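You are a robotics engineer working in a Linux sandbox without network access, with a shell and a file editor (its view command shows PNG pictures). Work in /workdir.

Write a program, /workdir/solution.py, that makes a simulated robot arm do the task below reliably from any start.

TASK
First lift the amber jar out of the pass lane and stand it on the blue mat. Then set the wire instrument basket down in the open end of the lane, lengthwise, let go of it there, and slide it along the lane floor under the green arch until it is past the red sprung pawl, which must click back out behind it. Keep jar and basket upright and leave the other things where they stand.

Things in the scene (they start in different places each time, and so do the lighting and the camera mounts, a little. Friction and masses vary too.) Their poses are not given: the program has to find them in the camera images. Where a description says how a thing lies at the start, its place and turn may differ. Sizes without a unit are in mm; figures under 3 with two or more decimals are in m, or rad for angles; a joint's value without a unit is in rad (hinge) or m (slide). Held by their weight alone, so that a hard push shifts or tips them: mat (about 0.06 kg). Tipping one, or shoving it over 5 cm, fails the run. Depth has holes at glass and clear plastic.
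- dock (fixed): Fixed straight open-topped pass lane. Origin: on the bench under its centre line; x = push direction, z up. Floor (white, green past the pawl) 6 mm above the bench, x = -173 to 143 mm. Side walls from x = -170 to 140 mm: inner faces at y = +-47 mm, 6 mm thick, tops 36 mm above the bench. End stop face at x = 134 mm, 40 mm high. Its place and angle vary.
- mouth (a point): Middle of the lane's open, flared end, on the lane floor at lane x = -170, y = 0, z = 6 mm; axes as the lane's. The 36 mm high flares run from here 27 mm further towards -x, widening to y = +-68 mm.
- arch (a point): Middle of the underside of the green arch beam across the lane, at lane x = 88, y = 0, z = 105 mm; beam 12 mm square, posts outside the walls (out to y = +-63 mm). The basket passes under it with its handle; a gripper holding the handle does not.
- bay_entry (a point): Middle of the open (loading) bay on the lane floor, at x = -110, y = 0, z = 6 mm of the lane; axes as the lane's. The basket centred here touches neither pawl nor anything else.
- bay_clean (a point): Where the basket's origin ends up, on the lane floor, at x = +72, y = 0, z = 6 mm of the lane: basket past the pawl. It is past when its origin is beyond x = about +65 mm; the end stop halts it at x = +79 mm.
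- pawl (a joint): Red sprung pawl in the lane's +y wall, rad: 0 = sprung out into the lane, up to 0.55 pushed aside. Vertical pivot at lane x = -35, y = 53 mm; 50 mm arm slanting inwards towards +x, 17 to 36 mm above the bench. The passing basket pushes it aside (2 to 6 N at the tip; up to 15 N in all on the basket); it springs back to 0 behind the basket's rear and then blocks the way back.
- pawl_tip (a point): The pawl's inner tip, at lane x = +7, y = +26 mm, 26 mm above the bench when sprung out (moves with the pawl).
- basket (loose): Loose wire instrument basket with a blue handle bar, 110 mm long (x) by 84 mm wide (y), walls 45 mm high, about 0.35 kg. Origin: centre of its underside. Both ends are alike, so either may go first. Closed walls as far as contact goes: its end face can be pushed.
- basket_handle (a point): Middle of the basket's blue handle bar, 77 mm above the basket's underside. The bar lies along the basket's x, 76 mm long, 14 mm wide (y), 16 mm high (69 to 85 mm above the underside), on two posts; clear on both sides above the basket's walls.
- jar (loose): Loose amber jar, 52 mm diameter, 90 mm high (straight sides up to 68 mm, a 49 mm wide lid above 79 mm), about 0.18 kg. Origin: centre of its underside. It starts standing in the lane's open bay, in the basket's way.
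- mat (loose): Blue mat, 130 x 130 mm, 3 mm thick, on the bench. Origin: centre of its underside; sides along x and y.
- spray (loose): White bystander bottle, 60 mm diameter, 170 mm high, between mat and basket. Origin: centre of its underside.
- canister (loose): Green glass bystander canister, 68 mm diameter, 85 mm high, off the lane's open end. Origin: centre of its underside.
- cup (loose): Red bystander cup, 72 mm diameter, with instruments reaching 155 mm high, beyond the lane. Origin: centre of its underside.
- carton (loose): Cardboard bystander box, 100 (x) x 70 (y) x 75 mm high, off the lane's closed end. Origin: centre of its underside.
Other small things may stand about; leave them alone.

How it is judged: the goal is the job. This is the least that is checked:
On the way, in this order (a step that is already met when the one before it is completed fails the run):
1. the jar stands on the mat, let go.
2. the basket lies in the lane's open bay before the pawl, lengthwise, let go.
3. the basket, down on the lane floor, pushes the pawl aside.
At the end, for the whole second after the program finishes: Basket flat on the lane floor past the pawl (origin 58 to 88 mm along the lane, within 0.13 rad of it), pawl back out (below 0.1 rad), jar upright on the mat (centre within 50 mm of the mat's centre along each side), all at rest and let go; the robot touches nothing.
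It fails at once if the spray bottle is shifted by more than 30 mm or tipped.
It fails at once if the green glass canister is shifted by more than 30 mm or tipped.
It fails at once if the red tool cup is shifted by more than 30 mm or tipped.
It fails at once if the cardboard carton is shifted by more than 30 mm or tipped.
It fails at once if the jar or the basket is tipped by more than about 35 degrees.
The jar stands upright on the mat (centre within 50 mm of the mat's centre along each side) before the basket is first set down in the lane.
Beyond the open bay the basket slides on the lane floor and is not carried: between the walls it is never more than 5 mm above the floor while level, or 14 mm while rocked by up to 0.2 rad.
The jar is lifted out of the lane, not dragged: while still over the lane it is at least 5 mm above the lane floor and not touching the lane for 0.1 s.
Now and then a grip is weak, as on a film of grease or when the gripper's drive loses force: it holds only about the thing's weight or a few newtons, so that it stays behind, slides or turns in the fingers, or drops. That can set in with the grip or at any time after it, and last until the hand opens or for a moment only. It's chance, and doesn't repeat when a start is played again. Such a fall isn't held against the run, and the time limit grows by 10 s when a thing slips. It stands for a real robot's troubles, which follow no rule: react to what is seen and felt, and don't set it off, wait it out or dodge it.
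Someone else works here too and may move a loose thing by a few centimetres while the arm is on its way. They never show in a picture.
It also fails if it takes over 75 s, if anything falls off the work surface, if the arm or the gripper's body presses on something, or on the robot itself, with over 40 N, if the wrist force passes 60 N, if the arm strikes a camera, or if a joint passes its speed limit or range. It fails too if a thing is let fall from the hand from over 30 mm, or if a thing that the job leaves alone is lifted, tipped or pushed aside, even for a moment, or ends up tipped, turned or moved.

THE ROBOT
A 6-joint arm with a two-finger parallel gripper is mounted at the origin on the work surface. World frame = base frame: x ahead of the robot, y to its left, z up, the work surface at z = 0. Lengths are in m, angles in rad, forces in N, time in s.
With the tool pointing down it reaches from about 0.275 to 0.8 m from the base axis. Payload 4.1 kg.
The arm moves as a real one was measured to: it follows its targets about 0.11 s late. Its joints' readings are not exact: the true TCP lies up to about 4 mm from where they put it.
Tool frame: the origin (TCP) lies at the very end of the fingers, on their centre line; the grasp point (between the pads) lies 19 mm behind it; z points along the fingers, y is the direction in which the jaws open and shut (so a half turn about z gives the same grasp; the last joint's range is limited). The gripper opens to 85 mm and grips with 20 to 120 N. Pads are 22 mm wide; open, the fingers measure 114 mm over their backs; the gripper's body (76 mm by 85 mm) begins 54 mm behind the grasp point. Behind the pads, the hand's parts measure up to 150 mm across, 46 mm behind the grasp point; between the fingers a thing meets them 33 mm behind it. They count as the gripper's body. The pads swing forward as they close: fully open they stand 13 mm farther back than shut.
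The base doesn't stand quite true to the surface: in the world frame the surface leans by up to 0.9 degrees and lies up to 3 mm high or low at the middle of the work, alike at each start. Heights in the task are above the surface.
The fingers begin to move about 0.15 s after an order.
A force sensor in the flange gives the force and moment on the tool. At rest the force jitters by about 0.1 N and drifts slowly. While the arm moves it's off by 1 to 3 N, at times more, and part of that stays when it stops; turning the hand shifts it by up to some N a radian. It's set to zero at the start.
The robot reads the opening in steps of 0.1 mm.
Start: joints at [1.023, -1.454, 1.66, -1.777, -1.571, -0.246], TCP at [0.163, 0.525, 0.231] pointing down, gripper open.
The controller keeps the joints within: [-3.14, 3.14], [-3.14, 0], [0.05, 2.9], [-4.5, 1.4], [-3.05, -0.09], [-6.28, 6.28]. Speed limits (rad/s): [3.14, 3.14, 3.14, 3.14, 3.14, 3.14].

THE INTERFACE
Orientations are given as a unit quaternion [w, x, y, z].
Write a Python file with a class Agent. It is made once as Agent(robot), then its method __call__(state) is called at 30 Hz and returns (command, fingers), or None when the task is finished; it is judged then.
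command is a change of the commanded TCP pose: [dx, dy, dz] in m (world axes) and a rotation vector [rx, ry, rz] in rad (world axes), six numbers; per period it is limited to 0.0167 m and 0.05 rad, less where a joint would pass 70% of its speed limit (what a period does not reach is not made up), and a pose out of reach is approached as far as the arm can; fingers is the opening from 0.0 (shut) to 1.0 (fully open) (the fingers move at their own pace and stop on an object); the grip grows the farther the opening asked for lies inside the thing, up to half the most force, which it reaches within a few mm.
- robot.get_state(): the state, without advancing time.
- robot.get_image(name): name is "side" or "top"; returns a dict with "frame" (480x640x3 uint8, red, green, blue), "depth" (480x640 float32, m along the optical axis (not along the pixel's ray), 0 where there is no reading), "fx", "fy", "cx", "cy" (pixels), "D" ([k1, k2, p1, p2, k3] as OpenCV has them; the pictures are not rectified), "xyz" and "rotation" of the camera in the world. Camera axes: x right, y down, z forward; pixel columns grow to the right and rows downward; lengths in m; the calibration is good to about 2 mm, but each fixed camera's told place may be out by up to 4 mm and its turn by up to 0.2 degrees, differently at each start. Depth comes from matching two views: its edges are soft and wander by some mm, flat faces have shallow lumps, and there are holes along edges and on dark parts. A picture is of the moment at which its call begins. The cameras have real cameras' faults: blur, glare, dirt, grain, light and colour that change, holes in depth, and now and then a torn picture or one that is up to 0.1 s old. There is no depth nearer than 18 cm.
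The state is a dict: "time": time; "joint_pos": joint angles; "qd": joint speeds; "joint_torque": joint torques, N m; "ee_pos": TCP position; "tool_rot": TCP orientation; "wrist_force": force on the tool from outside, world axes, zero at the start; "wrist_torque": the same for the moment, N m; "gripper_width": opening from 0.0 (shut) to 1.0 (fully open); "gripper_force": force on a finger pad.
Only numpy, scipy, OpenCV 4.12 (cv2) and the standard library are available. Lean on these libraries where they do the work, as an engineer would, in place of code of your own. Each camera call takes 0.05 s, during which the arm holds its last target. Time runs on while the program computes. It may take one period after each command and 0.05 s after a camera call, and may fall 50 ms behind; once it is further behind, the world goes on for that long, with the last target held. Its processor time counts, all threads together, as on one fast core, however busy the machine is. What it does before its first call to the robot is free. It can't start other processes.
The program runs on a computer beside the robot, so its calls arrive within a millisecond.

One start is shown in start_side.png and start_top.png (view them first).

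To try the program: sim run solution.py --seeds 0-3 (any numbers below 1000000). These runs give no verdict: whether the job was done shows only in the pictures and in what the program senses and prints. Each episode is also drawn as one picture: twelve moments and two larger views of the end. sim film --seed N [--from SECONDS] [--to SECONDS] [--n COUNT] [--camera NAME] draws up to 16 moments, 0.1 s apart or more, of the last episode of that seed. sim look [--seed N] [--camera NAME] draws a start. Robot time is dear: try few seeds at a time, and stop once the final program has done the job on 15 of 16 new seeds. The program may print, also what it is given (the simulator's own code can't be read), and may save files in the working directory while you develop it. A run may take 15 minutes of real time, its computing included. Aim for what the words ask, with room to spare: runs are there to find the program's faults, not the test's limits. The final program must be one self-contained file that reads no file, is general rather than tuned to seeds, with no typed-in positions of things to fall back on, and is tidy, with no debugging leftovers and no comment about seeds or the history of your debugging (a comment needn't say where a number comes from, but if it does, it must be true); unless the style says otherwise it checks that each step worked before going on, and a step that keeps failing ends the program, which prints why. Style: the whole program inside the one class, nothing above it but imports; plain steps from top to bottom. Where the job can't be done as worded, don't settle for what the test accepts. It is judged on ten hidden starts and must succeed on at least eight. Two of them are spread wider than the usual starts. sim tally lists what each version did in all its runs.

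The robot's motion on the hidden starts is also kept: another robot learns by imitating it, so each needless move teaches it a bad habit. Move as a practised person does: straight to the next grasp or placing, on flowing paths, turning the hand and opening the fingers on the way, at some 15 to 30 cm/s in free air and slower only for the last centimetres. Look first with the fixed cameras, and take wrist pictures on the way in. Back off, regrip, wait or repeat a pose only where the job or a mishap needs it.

View /workdir/start_side.png

View /workdir/start_top.png

```bash
cd /workdir; ls -la; sim --help; sim run --help; sim look --help; sim film --help; nproc; python3 -c "import cv2,scipy,numpy;print(cv2.__version__,scipy.__version__,numpy.__version__)"; python3 -c "import matplotlib"
```

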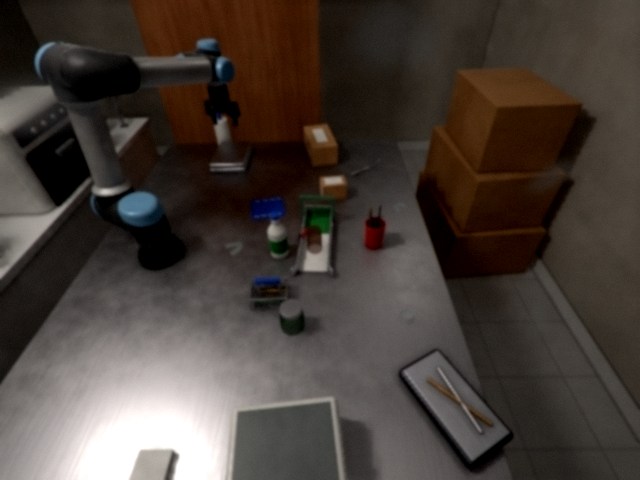

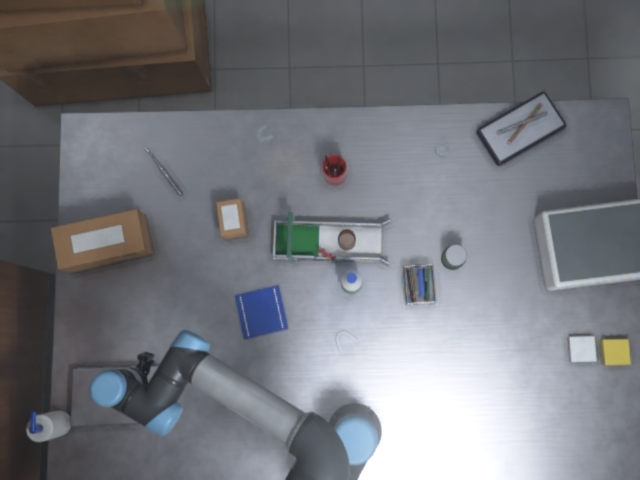

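```text
total 680
drwxr-xr-x  3 agent agent   4096 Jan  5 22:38 .
drwxr-xr-x 23 root  root    4096 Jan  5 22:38 ..
drwxr-xr-x  2 agent agent   4096 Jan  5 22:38 pics
-rw-r--r--  1 agent agent 387048 Jan  1  1970 start_side.png
-rw-r--r--  1 agent agent 293614 Jan  1  1970 start_top.png
usage: sim [-h] {run,look,film,tally} ...

positional arguments:
  {run,look,film,tally}

options:
  -h, --help            show this help message and exit
usage: sim run [-h] [--seeds SEEDS] [--film] program

positional arguments:
  program

options:
  -h, --help     show this help message and exit
  --seeds SEEDS
  --film
usage: sim look [-h] [--seed SEED] [--camera CAMERA]

options:
  -h, --help       show this help message and exit
  --seed SEED
  --camera CAMERA
usage: sim film [-h] [--seed SEED] [--from START] [--to STOP] [--n N]
                [--camera CAMERA]

options:
  -h, --help       show this help message and exit
  --seed SEED
  --from START
  --to STOP
  --n N
  --camera CAMERA
4
4.12.0 1.16.1 2.3.5
Traceback (most recent call last):
  File "<string>", line 1, in <module>
    import matplotlib
ModuleNotFoundError: No module named 'matplotlib'
```

```bash
cd /workdir; mkdir -p data dev; cat > dev/capture.py <<'E'
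import numpy as np, pickle, os, glob
class Agent:
    def __init__(s, robot):
        s.r=robot
    def __call__(s, st):
        d={'state':st,'top':[],'side':[]}
        for i in range(5):
            for n in ('top','side'):
                d[n].append(s.r.get_image(n))
        k=len(glob.glob('/workdir/data/cap*.pkl'))
        import time
        pickle.dump(d,open('/workdir/data/cap_%d.pkl'%(time.time()*1000),'wb'))
        print(st)
        for n in ('top','side'):
            print({k:v for k,v in d[n][0].items() if k not in('frame','depth')})
        try:
            s.r.get_image('wrist')
        except Exception as e: print(e)
        return None
E
sed -i '/try:/,/except Exception/d' dev/capture.py
time sim run dev/capture.py --seeds 0; ls data pics; sim look --seed 1
```

```text
seed 0: ran (1.8 s)
  peaks (forces smoothed over 0.04 s; joint_speed as a share of its limit): {'wrist_N': 0.03, 'joint_speed': 0.0}
  printed:
    {'time': 0.0, 'joint_pos': array([ 1.022892, -1.4535  ,  1.660008, -1.777296, -1.5708  , -0.246108]), 'qd': array([ 4.89338310e-04, -8.38345292e-05, -1.62267228e-03, -1.52165359e-04,
           -6.68411157e-04, -3.28534626e-04]), 'joint_torque': array([-2.70184172e-01, -2.80065233e+01, -2.26299021e+01, -2.54567739e+00,
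           -2.91949604e-02,  1.54574699e-02]), 'ee_pos': array([0.16346672, 0.52512461, 0.23130186]), 'tool_rot': array([ 3.27649234e-06,  8.05368185e-01,  5.92774904e-01, -3.15778169e-06]), 'wrist_force': array([0., 0., 0.]), 'wrist_torque': array([-4.90963334e-05, -6.90801096e-04,  4.17872767e-04]), 'gripper_force': 0.0, 'gripper_width': 0.9995081967213115}
    {'fx': 760.6, 'fy': 760.6, 'cx': 347.9, 'cy': 228.9, 'D': array([0.0874, 0.    , 0.    , 0.    , 0.    ]), 'xyz': array([ 0.21771568, -0.02827901,  2.18563504]), 'rotation': array([ 0.06297928, -0.70219389,  0.70685761, -0.05752971])}
    {'fx': 346.9866666666667, 'fy': 346.9866666666667, 'cx': 322.06, 'cy': 235.42, 'D': array([0., 0., 0., 0., 0.]), 'xyz': array([ 0.5833816 , -0.89566719,  0.80633717]), 'rotation': array([-4.30182119e-01,  9.02741924e-01,  2.24884655e-04, -5.59098944e-04])}
1 run
data:
cap_1799213784460.pkl

pics:
picture: /workdir/pics/look_1.png

real	0m11.954s
user	0m0.026s
sys	0m0.022s
```

```bash
cd /workdir; mv data/cap_1799213784460.pkl data/s0.pkl; sed -i 's/range(5)/range(4)/; /print(st)/d' dev/capture.py
for s in 1 2 3 4 5 6 7 8 9 10 11; do sim run dev/capture.py --seeds $s | grep fx; mv data/cap_*.pkl data/s$s.pkl; done; ls data pics
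cat > dev/mont.py <<'E'
import pickle,cv2,numpy as np
for n in('top','side'):
    ims=[pickle.load(open(f'data/s{s}.pkl','rb'))[n][0]['frame'][:,:,::-1] for s in range(12)]
    cv2.imwrite(f'pics/m_{n}.png',np.vstack([np.hstack(ims[i:i+3]) for i in range(0,12,3)]))
E
python3 dev/mont.py
```

View /workdir/pics/m_top.png

View /workdir/pics/m_side.png

```text
    {'fx': 760.6, 'fy': 760.6, 'cx': 347.9, 'cy': 228.9, 'D': array([0.0874, 0.    , 0.    , 0.    , 0.    ]), 'xyz': array([ 0.20289115, -0.01865253,  2.20850049]), 'rotation': array([ 0.06571198, -0.6969041 ,  0.71182883, -0.05750064])}
    {'fx': 346.9866666666667, 'fy': 346.9866666666667, 'cx': 322.06, 'cy': 235.42, 'D': array([0., 0., 0., 0., 0.]), 'xyz': array([ 0.58302263, -0.88124997,  0.82064061]), 'rotation': array([-0.42484088,  0.90508149, -0.01584356, -0.00931161])}
    {'fx': 760.6, 'fy': 760.6, 'cx': 347.9, 'cy': 228.9, 'D': array([0.0874, 0.    , 0.    , 0.    , 0.    ]), 'xyz': array([ 2.12595640e-01, -7.66837915e-04,  2.21163714e+00]), 'rotation': array([-0.05884061,  0.70990415, -0.69895268,  0.06355337])}
    {'fx': 346.9866666666667, 'fy': 346.9866666666667, 'cx': 322.06, 'cy': 235.42, 'D': array([0., 0., 0., 0., 0.]), 'xyz': array([ 0.57893862, -0.8787308 ,  0.84210365]), 'rotation': array([-0.41262941,  0.91087779, -0.00534724,  0.00316788])}
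    {'fx': 760.6, 'fy': 760.6, 'cx': 347.9, 'cy': 228.9, 'D': array([0.0874, 0.    , 0.    , 0.    , 0.    ]), 'xyz': array([ 0.22586905, -0.01769968,  2.212706  ]), 'rotation': array([-0.05935137,  0.71272285, -0.69706029,  0.05109317])}
    {'fx': 346.9866666666667, 'fy': 346.9866666666667, 'cx': 322.06, 'cy': 235.42, 'D': array([0., 0., 0., 0., 0.]), 'xyz': array([ 0.56297212, -0.87372956,  0.80646007]), 'rotation': array([-4.26435787e-01,  9.04511778e-01, -3.23160167e-03,  7.21200636e-04])}
    {'fx': 760.6, 'fy': 760.6, 'cx': 347.9, 'cy': 228.9, 'D': array([0.0874, 0.    , 0.    , 0.    , 0.    ]), 'xyz': array([ 0.20357551, -0.03150038,  2.21264966]), 'rotation': array([-0.06730529,  0.7085195 , -0.70019181,  0.0565821 ])}
    {'fx': 346.9866666666667, 'fy': 346.9866666666667, 'cx': 322.06, 'cy': 235.42, 'D': array([0., 0., 0., 0., 0.]), 'xyz': array([ 0.59887895, -0.9078246 ,  0.83476065]), 'rotation': array([-0.42602271,  0.90443011,  0.01874496, -0.01262762])}
    {'fx': 760.6, 'fy': 760.6, 'cx': 347.9, 'cy': 228.9, 'D': array([0.0874, 0.    , 0.    , 0.    , 0.    ]), 'xyz': array([ 0.21172702, -0.00608413,  2.19987284]), 'rotation': array([ 0.05916301, -0.69940346,  0.70977744, -0.05958625])}
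    {'fx': 346.9866666666667, 'fy': 346.9866666666667, 'cx': 322.06, 'cy': 235.42, 'D': array([0., 0., 0., 0., 0.]), 'xyz': array([ 0.56718823, -0.88440182,  0.82509449]), 'rotation': array([-0.42990787,  0.90265204, -0.01867321, -0.00705886])}
    {'fx': 760.6, 'fy': 760.6, 'cx': 347.9, 'cy': 228.9, 'D': array([0.0874, 0.    , 0.    , 0.    , 0.    ]), 'xyz': array([ 0.23978476, -0.03258739,  2.20037221]), 'rotation': array([-0.05921071,  0.70880472, -0.70075407,  0.055079  ])}
    {'fx': 346.9866666666667, 'fy': 346.9866666666667, 'cx': 322.06, 'cy': 235.42, 'D': array([0., 0., 0., 0., 0.]), 'xyz': array([ 0.58446101, -0.89708006,  0.81800266]), 'rotation': array([-4.32493583e-01,  9.01452450e-01,  1.82376732e-02, -4.09885007e-04])}
    {'fx': 760.6, 'fy': 760.6, 'cx': 347.9, 'cy': 228.9, 'D': array([0.0874, 0.    , 0.    , 0.    , 0.    ]), 'xyz': array([ 0.20003926, -0.02688385,  2.19195457]), 'rotation': array([-0.06792543,  0.71387312, -0.6945951 ,  0.05752349])}
    {'fx': 346.9866666666667, 'fy': 346.9866666666667, 'cx': 322.06, 'cy': 235.42, 'D': array([0., 0., 0., 0., 0.]), 'xyz': array([ 0.56560642, -0.90120252,  0.82567001]), 'rotation': array([-0.42553548,  0.9047487 , -0.01567517, -0.01017989])}
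    {'fx': 760.6, 'fy': 760.6, 'cx': 347.9, 'cy': 228.9, 'D': array([0.0874, 0.    , 0.    , 0.    , 0.    ]), 'xyz': array([ 0.23379584, -0.00853211,  2.20250146]), 'rotation': array([-0.05455552,  0.71327241, -0.69622994,  0.05941405])}
    {'fx': 346.9866666666667, 'fy': 346.9866666666667, 'cx': 322.06, 'cy': 235.42, 'D': array([0., 0., 0., 0., 0.]), 'xyz': array([ 0.59887264, -0.89322007,  0.84342005]), 'rotation': array([-0.42502738,  0.90514215,  0.00325809, -0.00766846])}
    {'fx': 760.6, 'fy': 760.6, 'cx': 347.9, 'cy': 228.9, 'D': array([0.0874, 0.    , 0.    , 0.    , 0.    ]), 'xyz': array([ 0.21098591, -0.01984241,  2.21212291]), 'rotation': array([ 0.06458031, -0.69483329,  0.71383126, -0.05900008])}
    {'fx': 346.9866666666667, 'fy': 346.9866666666667, 'cx': 322.06, 'cy': 235.42, 'D': array([0., 0., 0., 0., 0.]), 'xyz': array([ 0.59707997, -0.87997405,  0.82968047]), 'rotation': array([-4.23304833e-01,  9.05921177e-01,  1.09446675e-02, -2.30947080e-04])}
    {'fx': 760.6, 'fy': 760.6, 'cx': 347.9, 'cy': 228.9, 'D': array([0.0874, 0.    , 0.    , 0.    , 0.    ]), 'xyz': array([ 0.23859625, -0.02660563,  2.21798436]), 'rotation': array([-0.05370372,  0.71372522, -0.69646332,  0.05148844])}
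    {'fx': 346.9866666666667, 'fy': 346.9866666666667, 'cx': 322.06, 'cy': 235.42, 'D': array([0., 0., 0., 0., 0.]), 'xyz': array([ 0.60095434, -0.8788567 ,  0.84399518]), 'rotation': array([-0.42000693,  0.907379  ,  0.01601728, -0.00098436])}
    {'fx': 760.6, 'fy': 760.6, 'cx': 347.9, 'cy': 228.9, 'D': array([0.0874, 0.    , 0.    , 0.    , 0.    ]), 'xyz': array([ 0.20999335, -0.02618315,  2.21810877]), 'rotation': array([ 0.06555884, -0.70176678,  0.70731646, -0.05411891])}
    {'fx': 346.9866666666667, 'fy': 346.9866666666667, 'cx': 322.06, 'cy': 235.42, 'D': array([0., 0., 0., 0., 0.]), 'xyz': array([ 0.58978584, -0.89789816,  0.84663678]), 'rotation': array([-0.42456305,  0.90526333,  0.01063459, -0.01146405])}
data:
s0.pkl
s1.pkl
s10.pkl
s11.pkl
s2.pkl
s3.pkl
s4.pkl
s5.pkl
s6.pkl
s7.pkl
s8.pkl
s9.pkl

pics:
look_1.png
```

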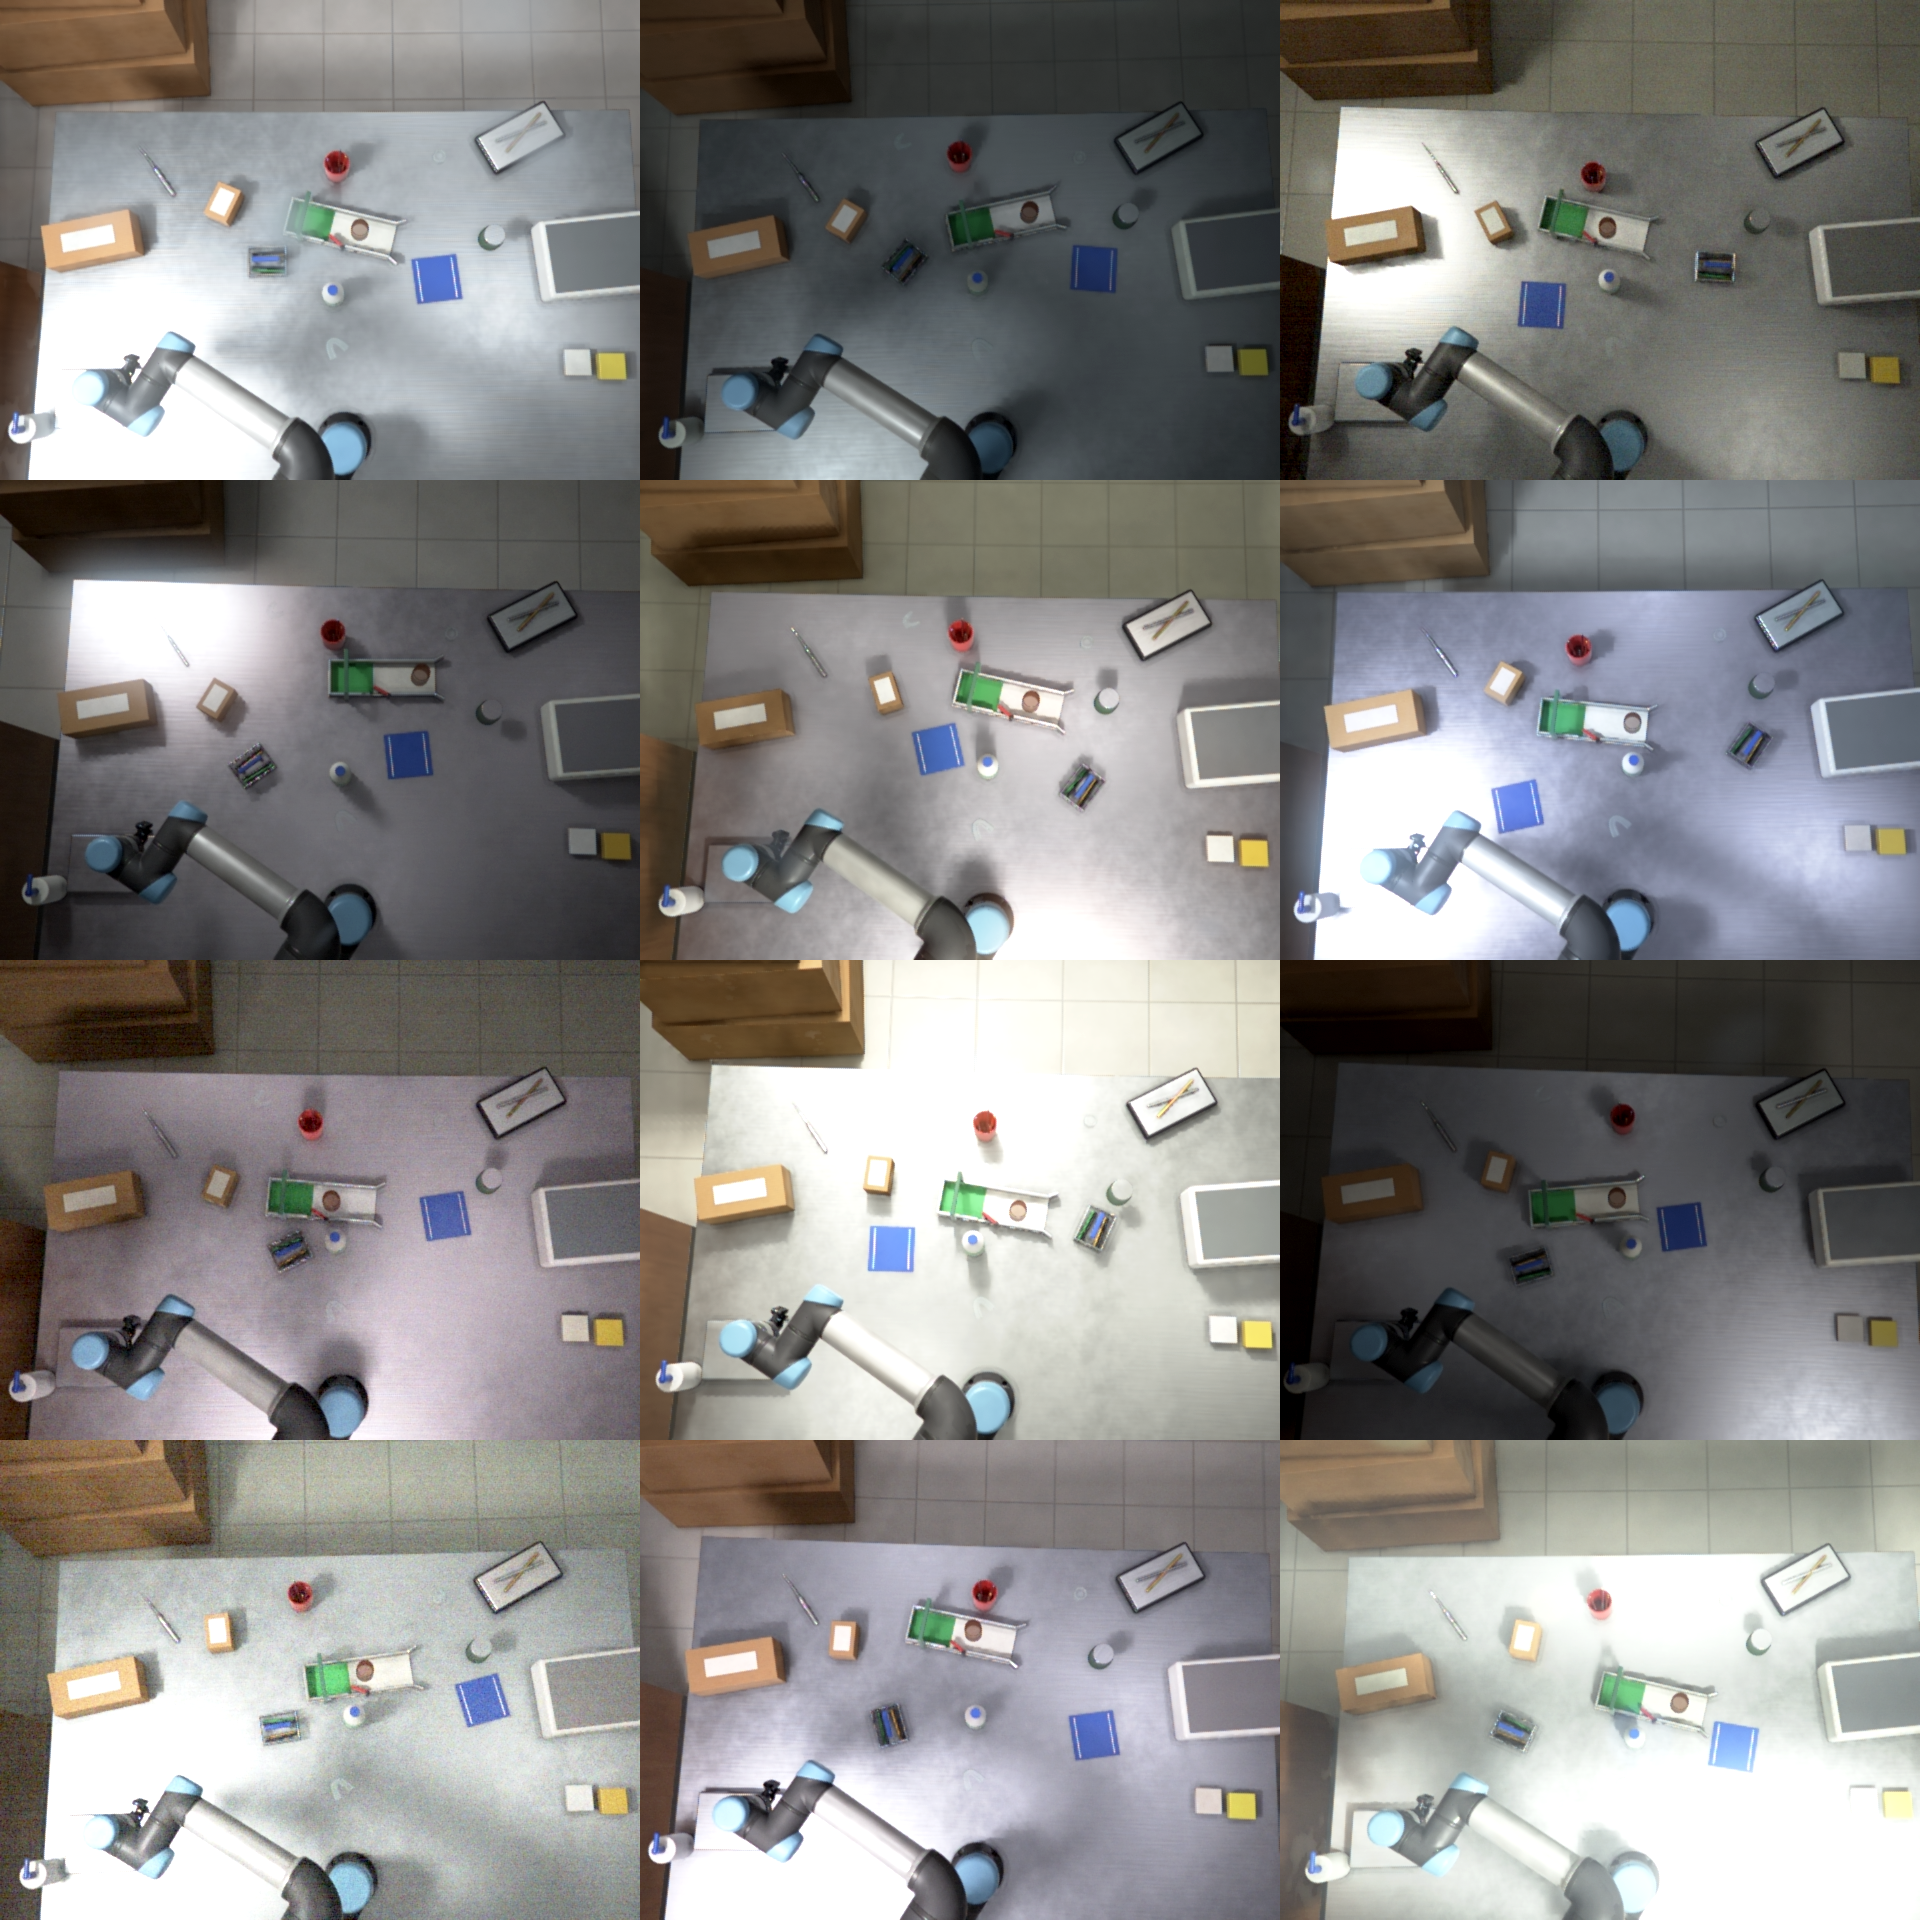

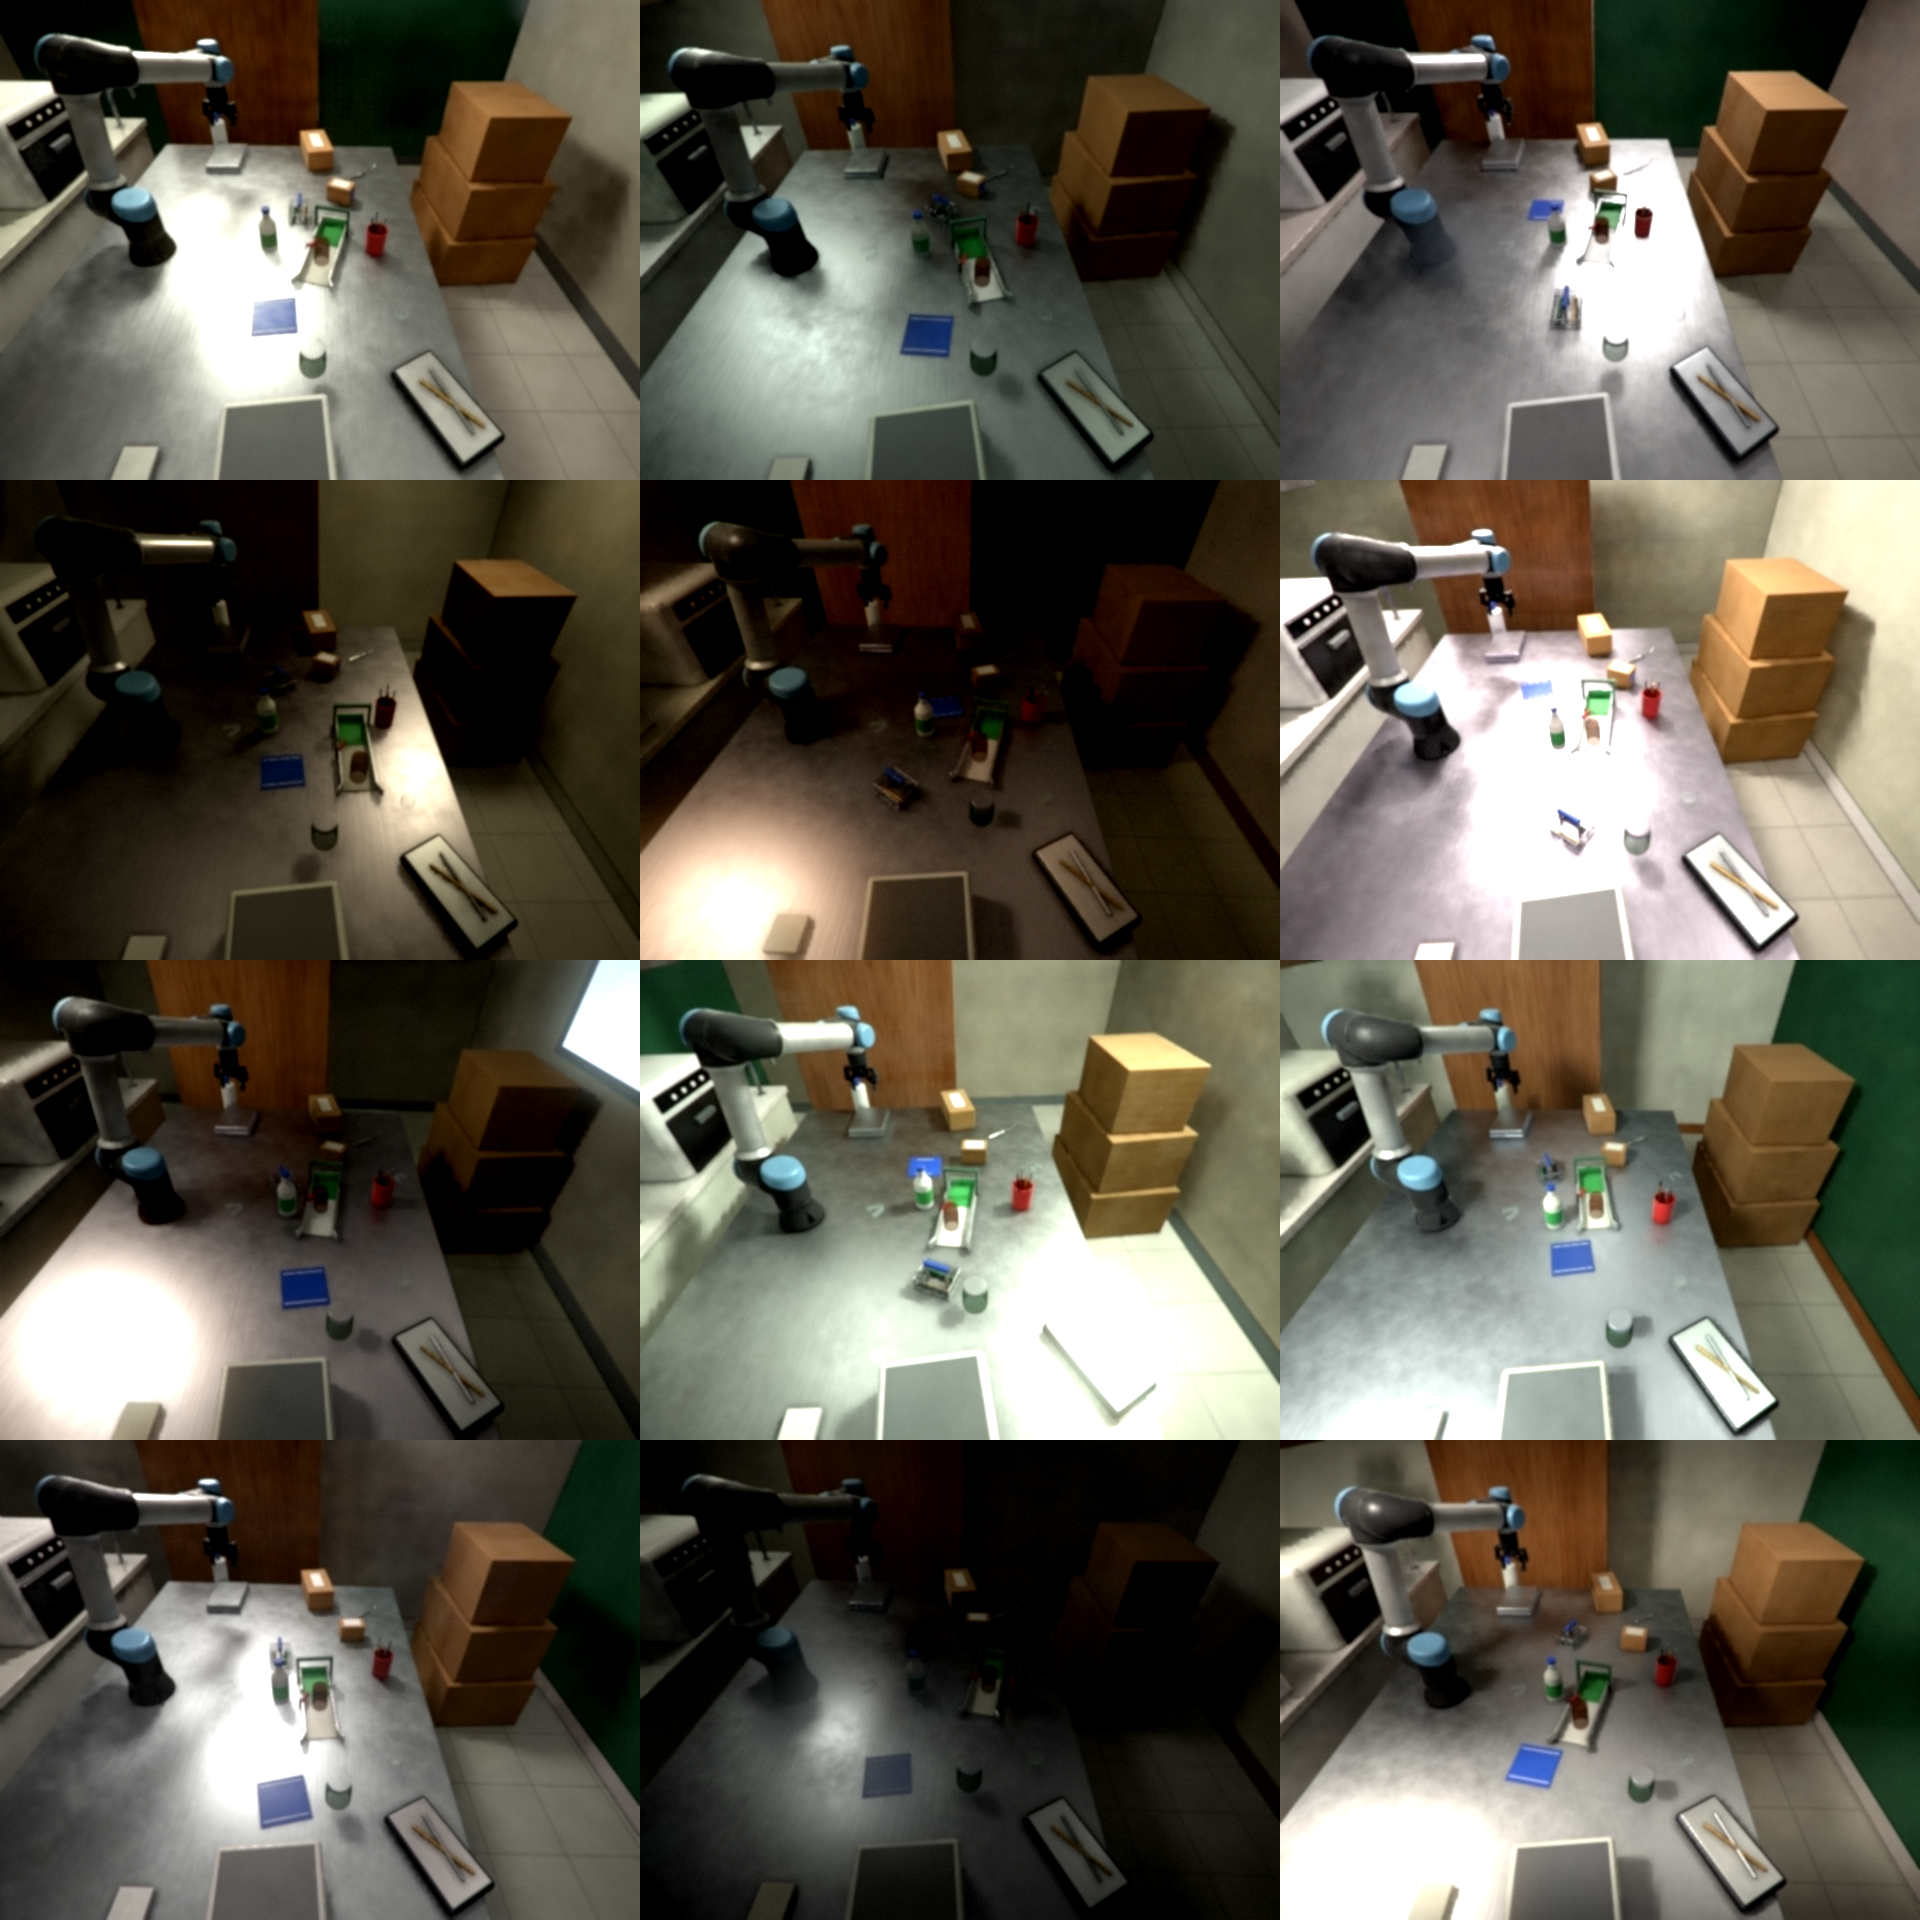

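```bash
cd /workdir; cat > dev/u.py <<'E'
import pickle,cv2,numpy as np
from scipy.spatial.transform import Rotation as R
def load(s): return pickle.load(open(f'/workdir/data/s{s}.pkl','rb'))
def KR(im):
    return np.array([[im['fx'],0,im['cx']],[0,im['fy'],im['cy']],[0,0,1]]),R.from_quat(im['rotation'],scalar_first=True).as_matrix()
def cloud(im,d=None):
    K,Rm=KR(im); v,u=np.mgrid[:480,:640]
    p=cv2.undistortPoints(np.stack([u,v],-1).reshape(-1,1,2).astype(np.float64),K,im['D']).reshape(480,640,2)
    d=im['depth'] if d is None else d
    return (np.dstack([p,np.ones((480,640))])*d[...,None])@Rm.T+im['xyz']
def proj(im,P):
    K,Rm=KR(im); c=(P-im['xyz'])@Rm; x=c[...,:2]/c[...,2:]; r2=(x*x).sum(-1,keepdims=True)
    return x*(1+im['D'][0]*r2)*[im['fx'],im['fy']]+[im['cx'],im['cy']]
def plane(P,ok):
    m=ok&(P[...,0]>.2)&(P[...,0]<.85)&(abs(P[...,1])<.55)&(abs(P[...,2])<.03)
    Q=P[m]; A=np.c_[Q[:,0]-.5,Q[:,1],np.ones(len(Q))]; k=np.ones(len(Q),bool)
    for i in range(5):
        c=np.linalg.lstsq(A[k],Q[k,2],rcond=None)[0]; r=Q[:,2]-A@c; k=abs(r)<2.5*r[k].std()
    return c,r[k].std()
E
cat > dev/a.py <<'E'
from u import *
rows=[]
for s in range(12):
    d=load(s)
    for n in('top','side'):
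        im=d[n][0]; P=cloud(im); c,sd=plane(P,im['depth']>0)
        D=np.array([i['depth'] for i in d[n]]); 
        print(s,n,np.round(c*1000,1),round(sd*1000,1),'temporal',np.median(D[:,200:300,200:400].std(0))*1000,end='  ')
    print()
    if s in(0,1,6,11):
        im=d['top'][0];P=cloud(im)
        h=cv2.applyColorMap(np.clip((P[...,2]+.02)/.14*255,0,255).astype(np.uint8),cv2.COLORMAP_TURBO);h[im['depth']==0]=0
        f=np.mean([i['frame'] for i in d['top']],0).astype(np.uint8)[:,:,::-1]
        rows.append(np.hstack([cv2.resize(a[180:320,200:470],None,fx=3.6,fy=3.6,interpolation=cv2.INTER_CUBIC) for a in(f,h)]))
cv2.imwrite('/workdir/pics/a.png',np.vstack(rows))
E
python3 dev/a.py
```

View /workdir/pics/a.png

```text
0 top [-8.3  9.2  5.3] 8.0 temporal 6.0554123  0 side [-12.5  10.9   3. ] 2.8 temporal 4.4053617  
1 top [-5.9 10.2 -4.3] 8.7 temporal 5.9964676  1 side [-10.8   8.6  -1.4] 2.9 temporal 4.033955  
2 top [-7.  10.6 10.7] 8.0 temporal 5.823371  2 side [-5.5 10.7  0.6] 2.8 temporal 4.440534  
3 top [-1.8  6.3  0.6] 8.6 temporal 5.901672  3 side [-8.9  5.4 -3. ] 2.8 temporal 4.336479  
4 top [-5.6  4.2 -3.6] 8.5 temporal 5.757836  4 side [-9.2 10.9  9.6] 2.9 temporal 5.125635  
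5 top [-8.4  7.2 -8.2] 8.7 temporal 5.936403  5 side [-8.2 11.2  6.6] 2.7 temporal 4.6971793  
6 top [-3.5  4.8 -2.3] 8.5 temporal 5.8981276  6 side [-6.   8.   2.9] 2.8 temporal 3.5547292  
7 top [-9.3  8.7  9.8] 8.1 temporal 5.8721404  7 side [-9.4  9.   4.2] 2.8 temporal 3.3971715  
8 top [-8.6 12.4  4.4] 8.3 temporal 5.8416567  8 side [-9.7  6.8  3.2] 2.8 temporal 3.579599  
9 top [-7.1  8.2  7.7] 8.2 temporal 5.7971654  9 side [-10.9  11.8   0.5] 2.9 temporal 3.9988189  
10 top [-9.  10.6  4.7] 8.4 temporal 5.858549  10 side [-12.   12.3   3.5] 2.9 temporal 5.286081  
11 top [-8.   9.2 -1.9] 8.6 temporal 5.9347134  11 side [-10.   10.5   6.6] 3.0 temporal 3.5593567
```

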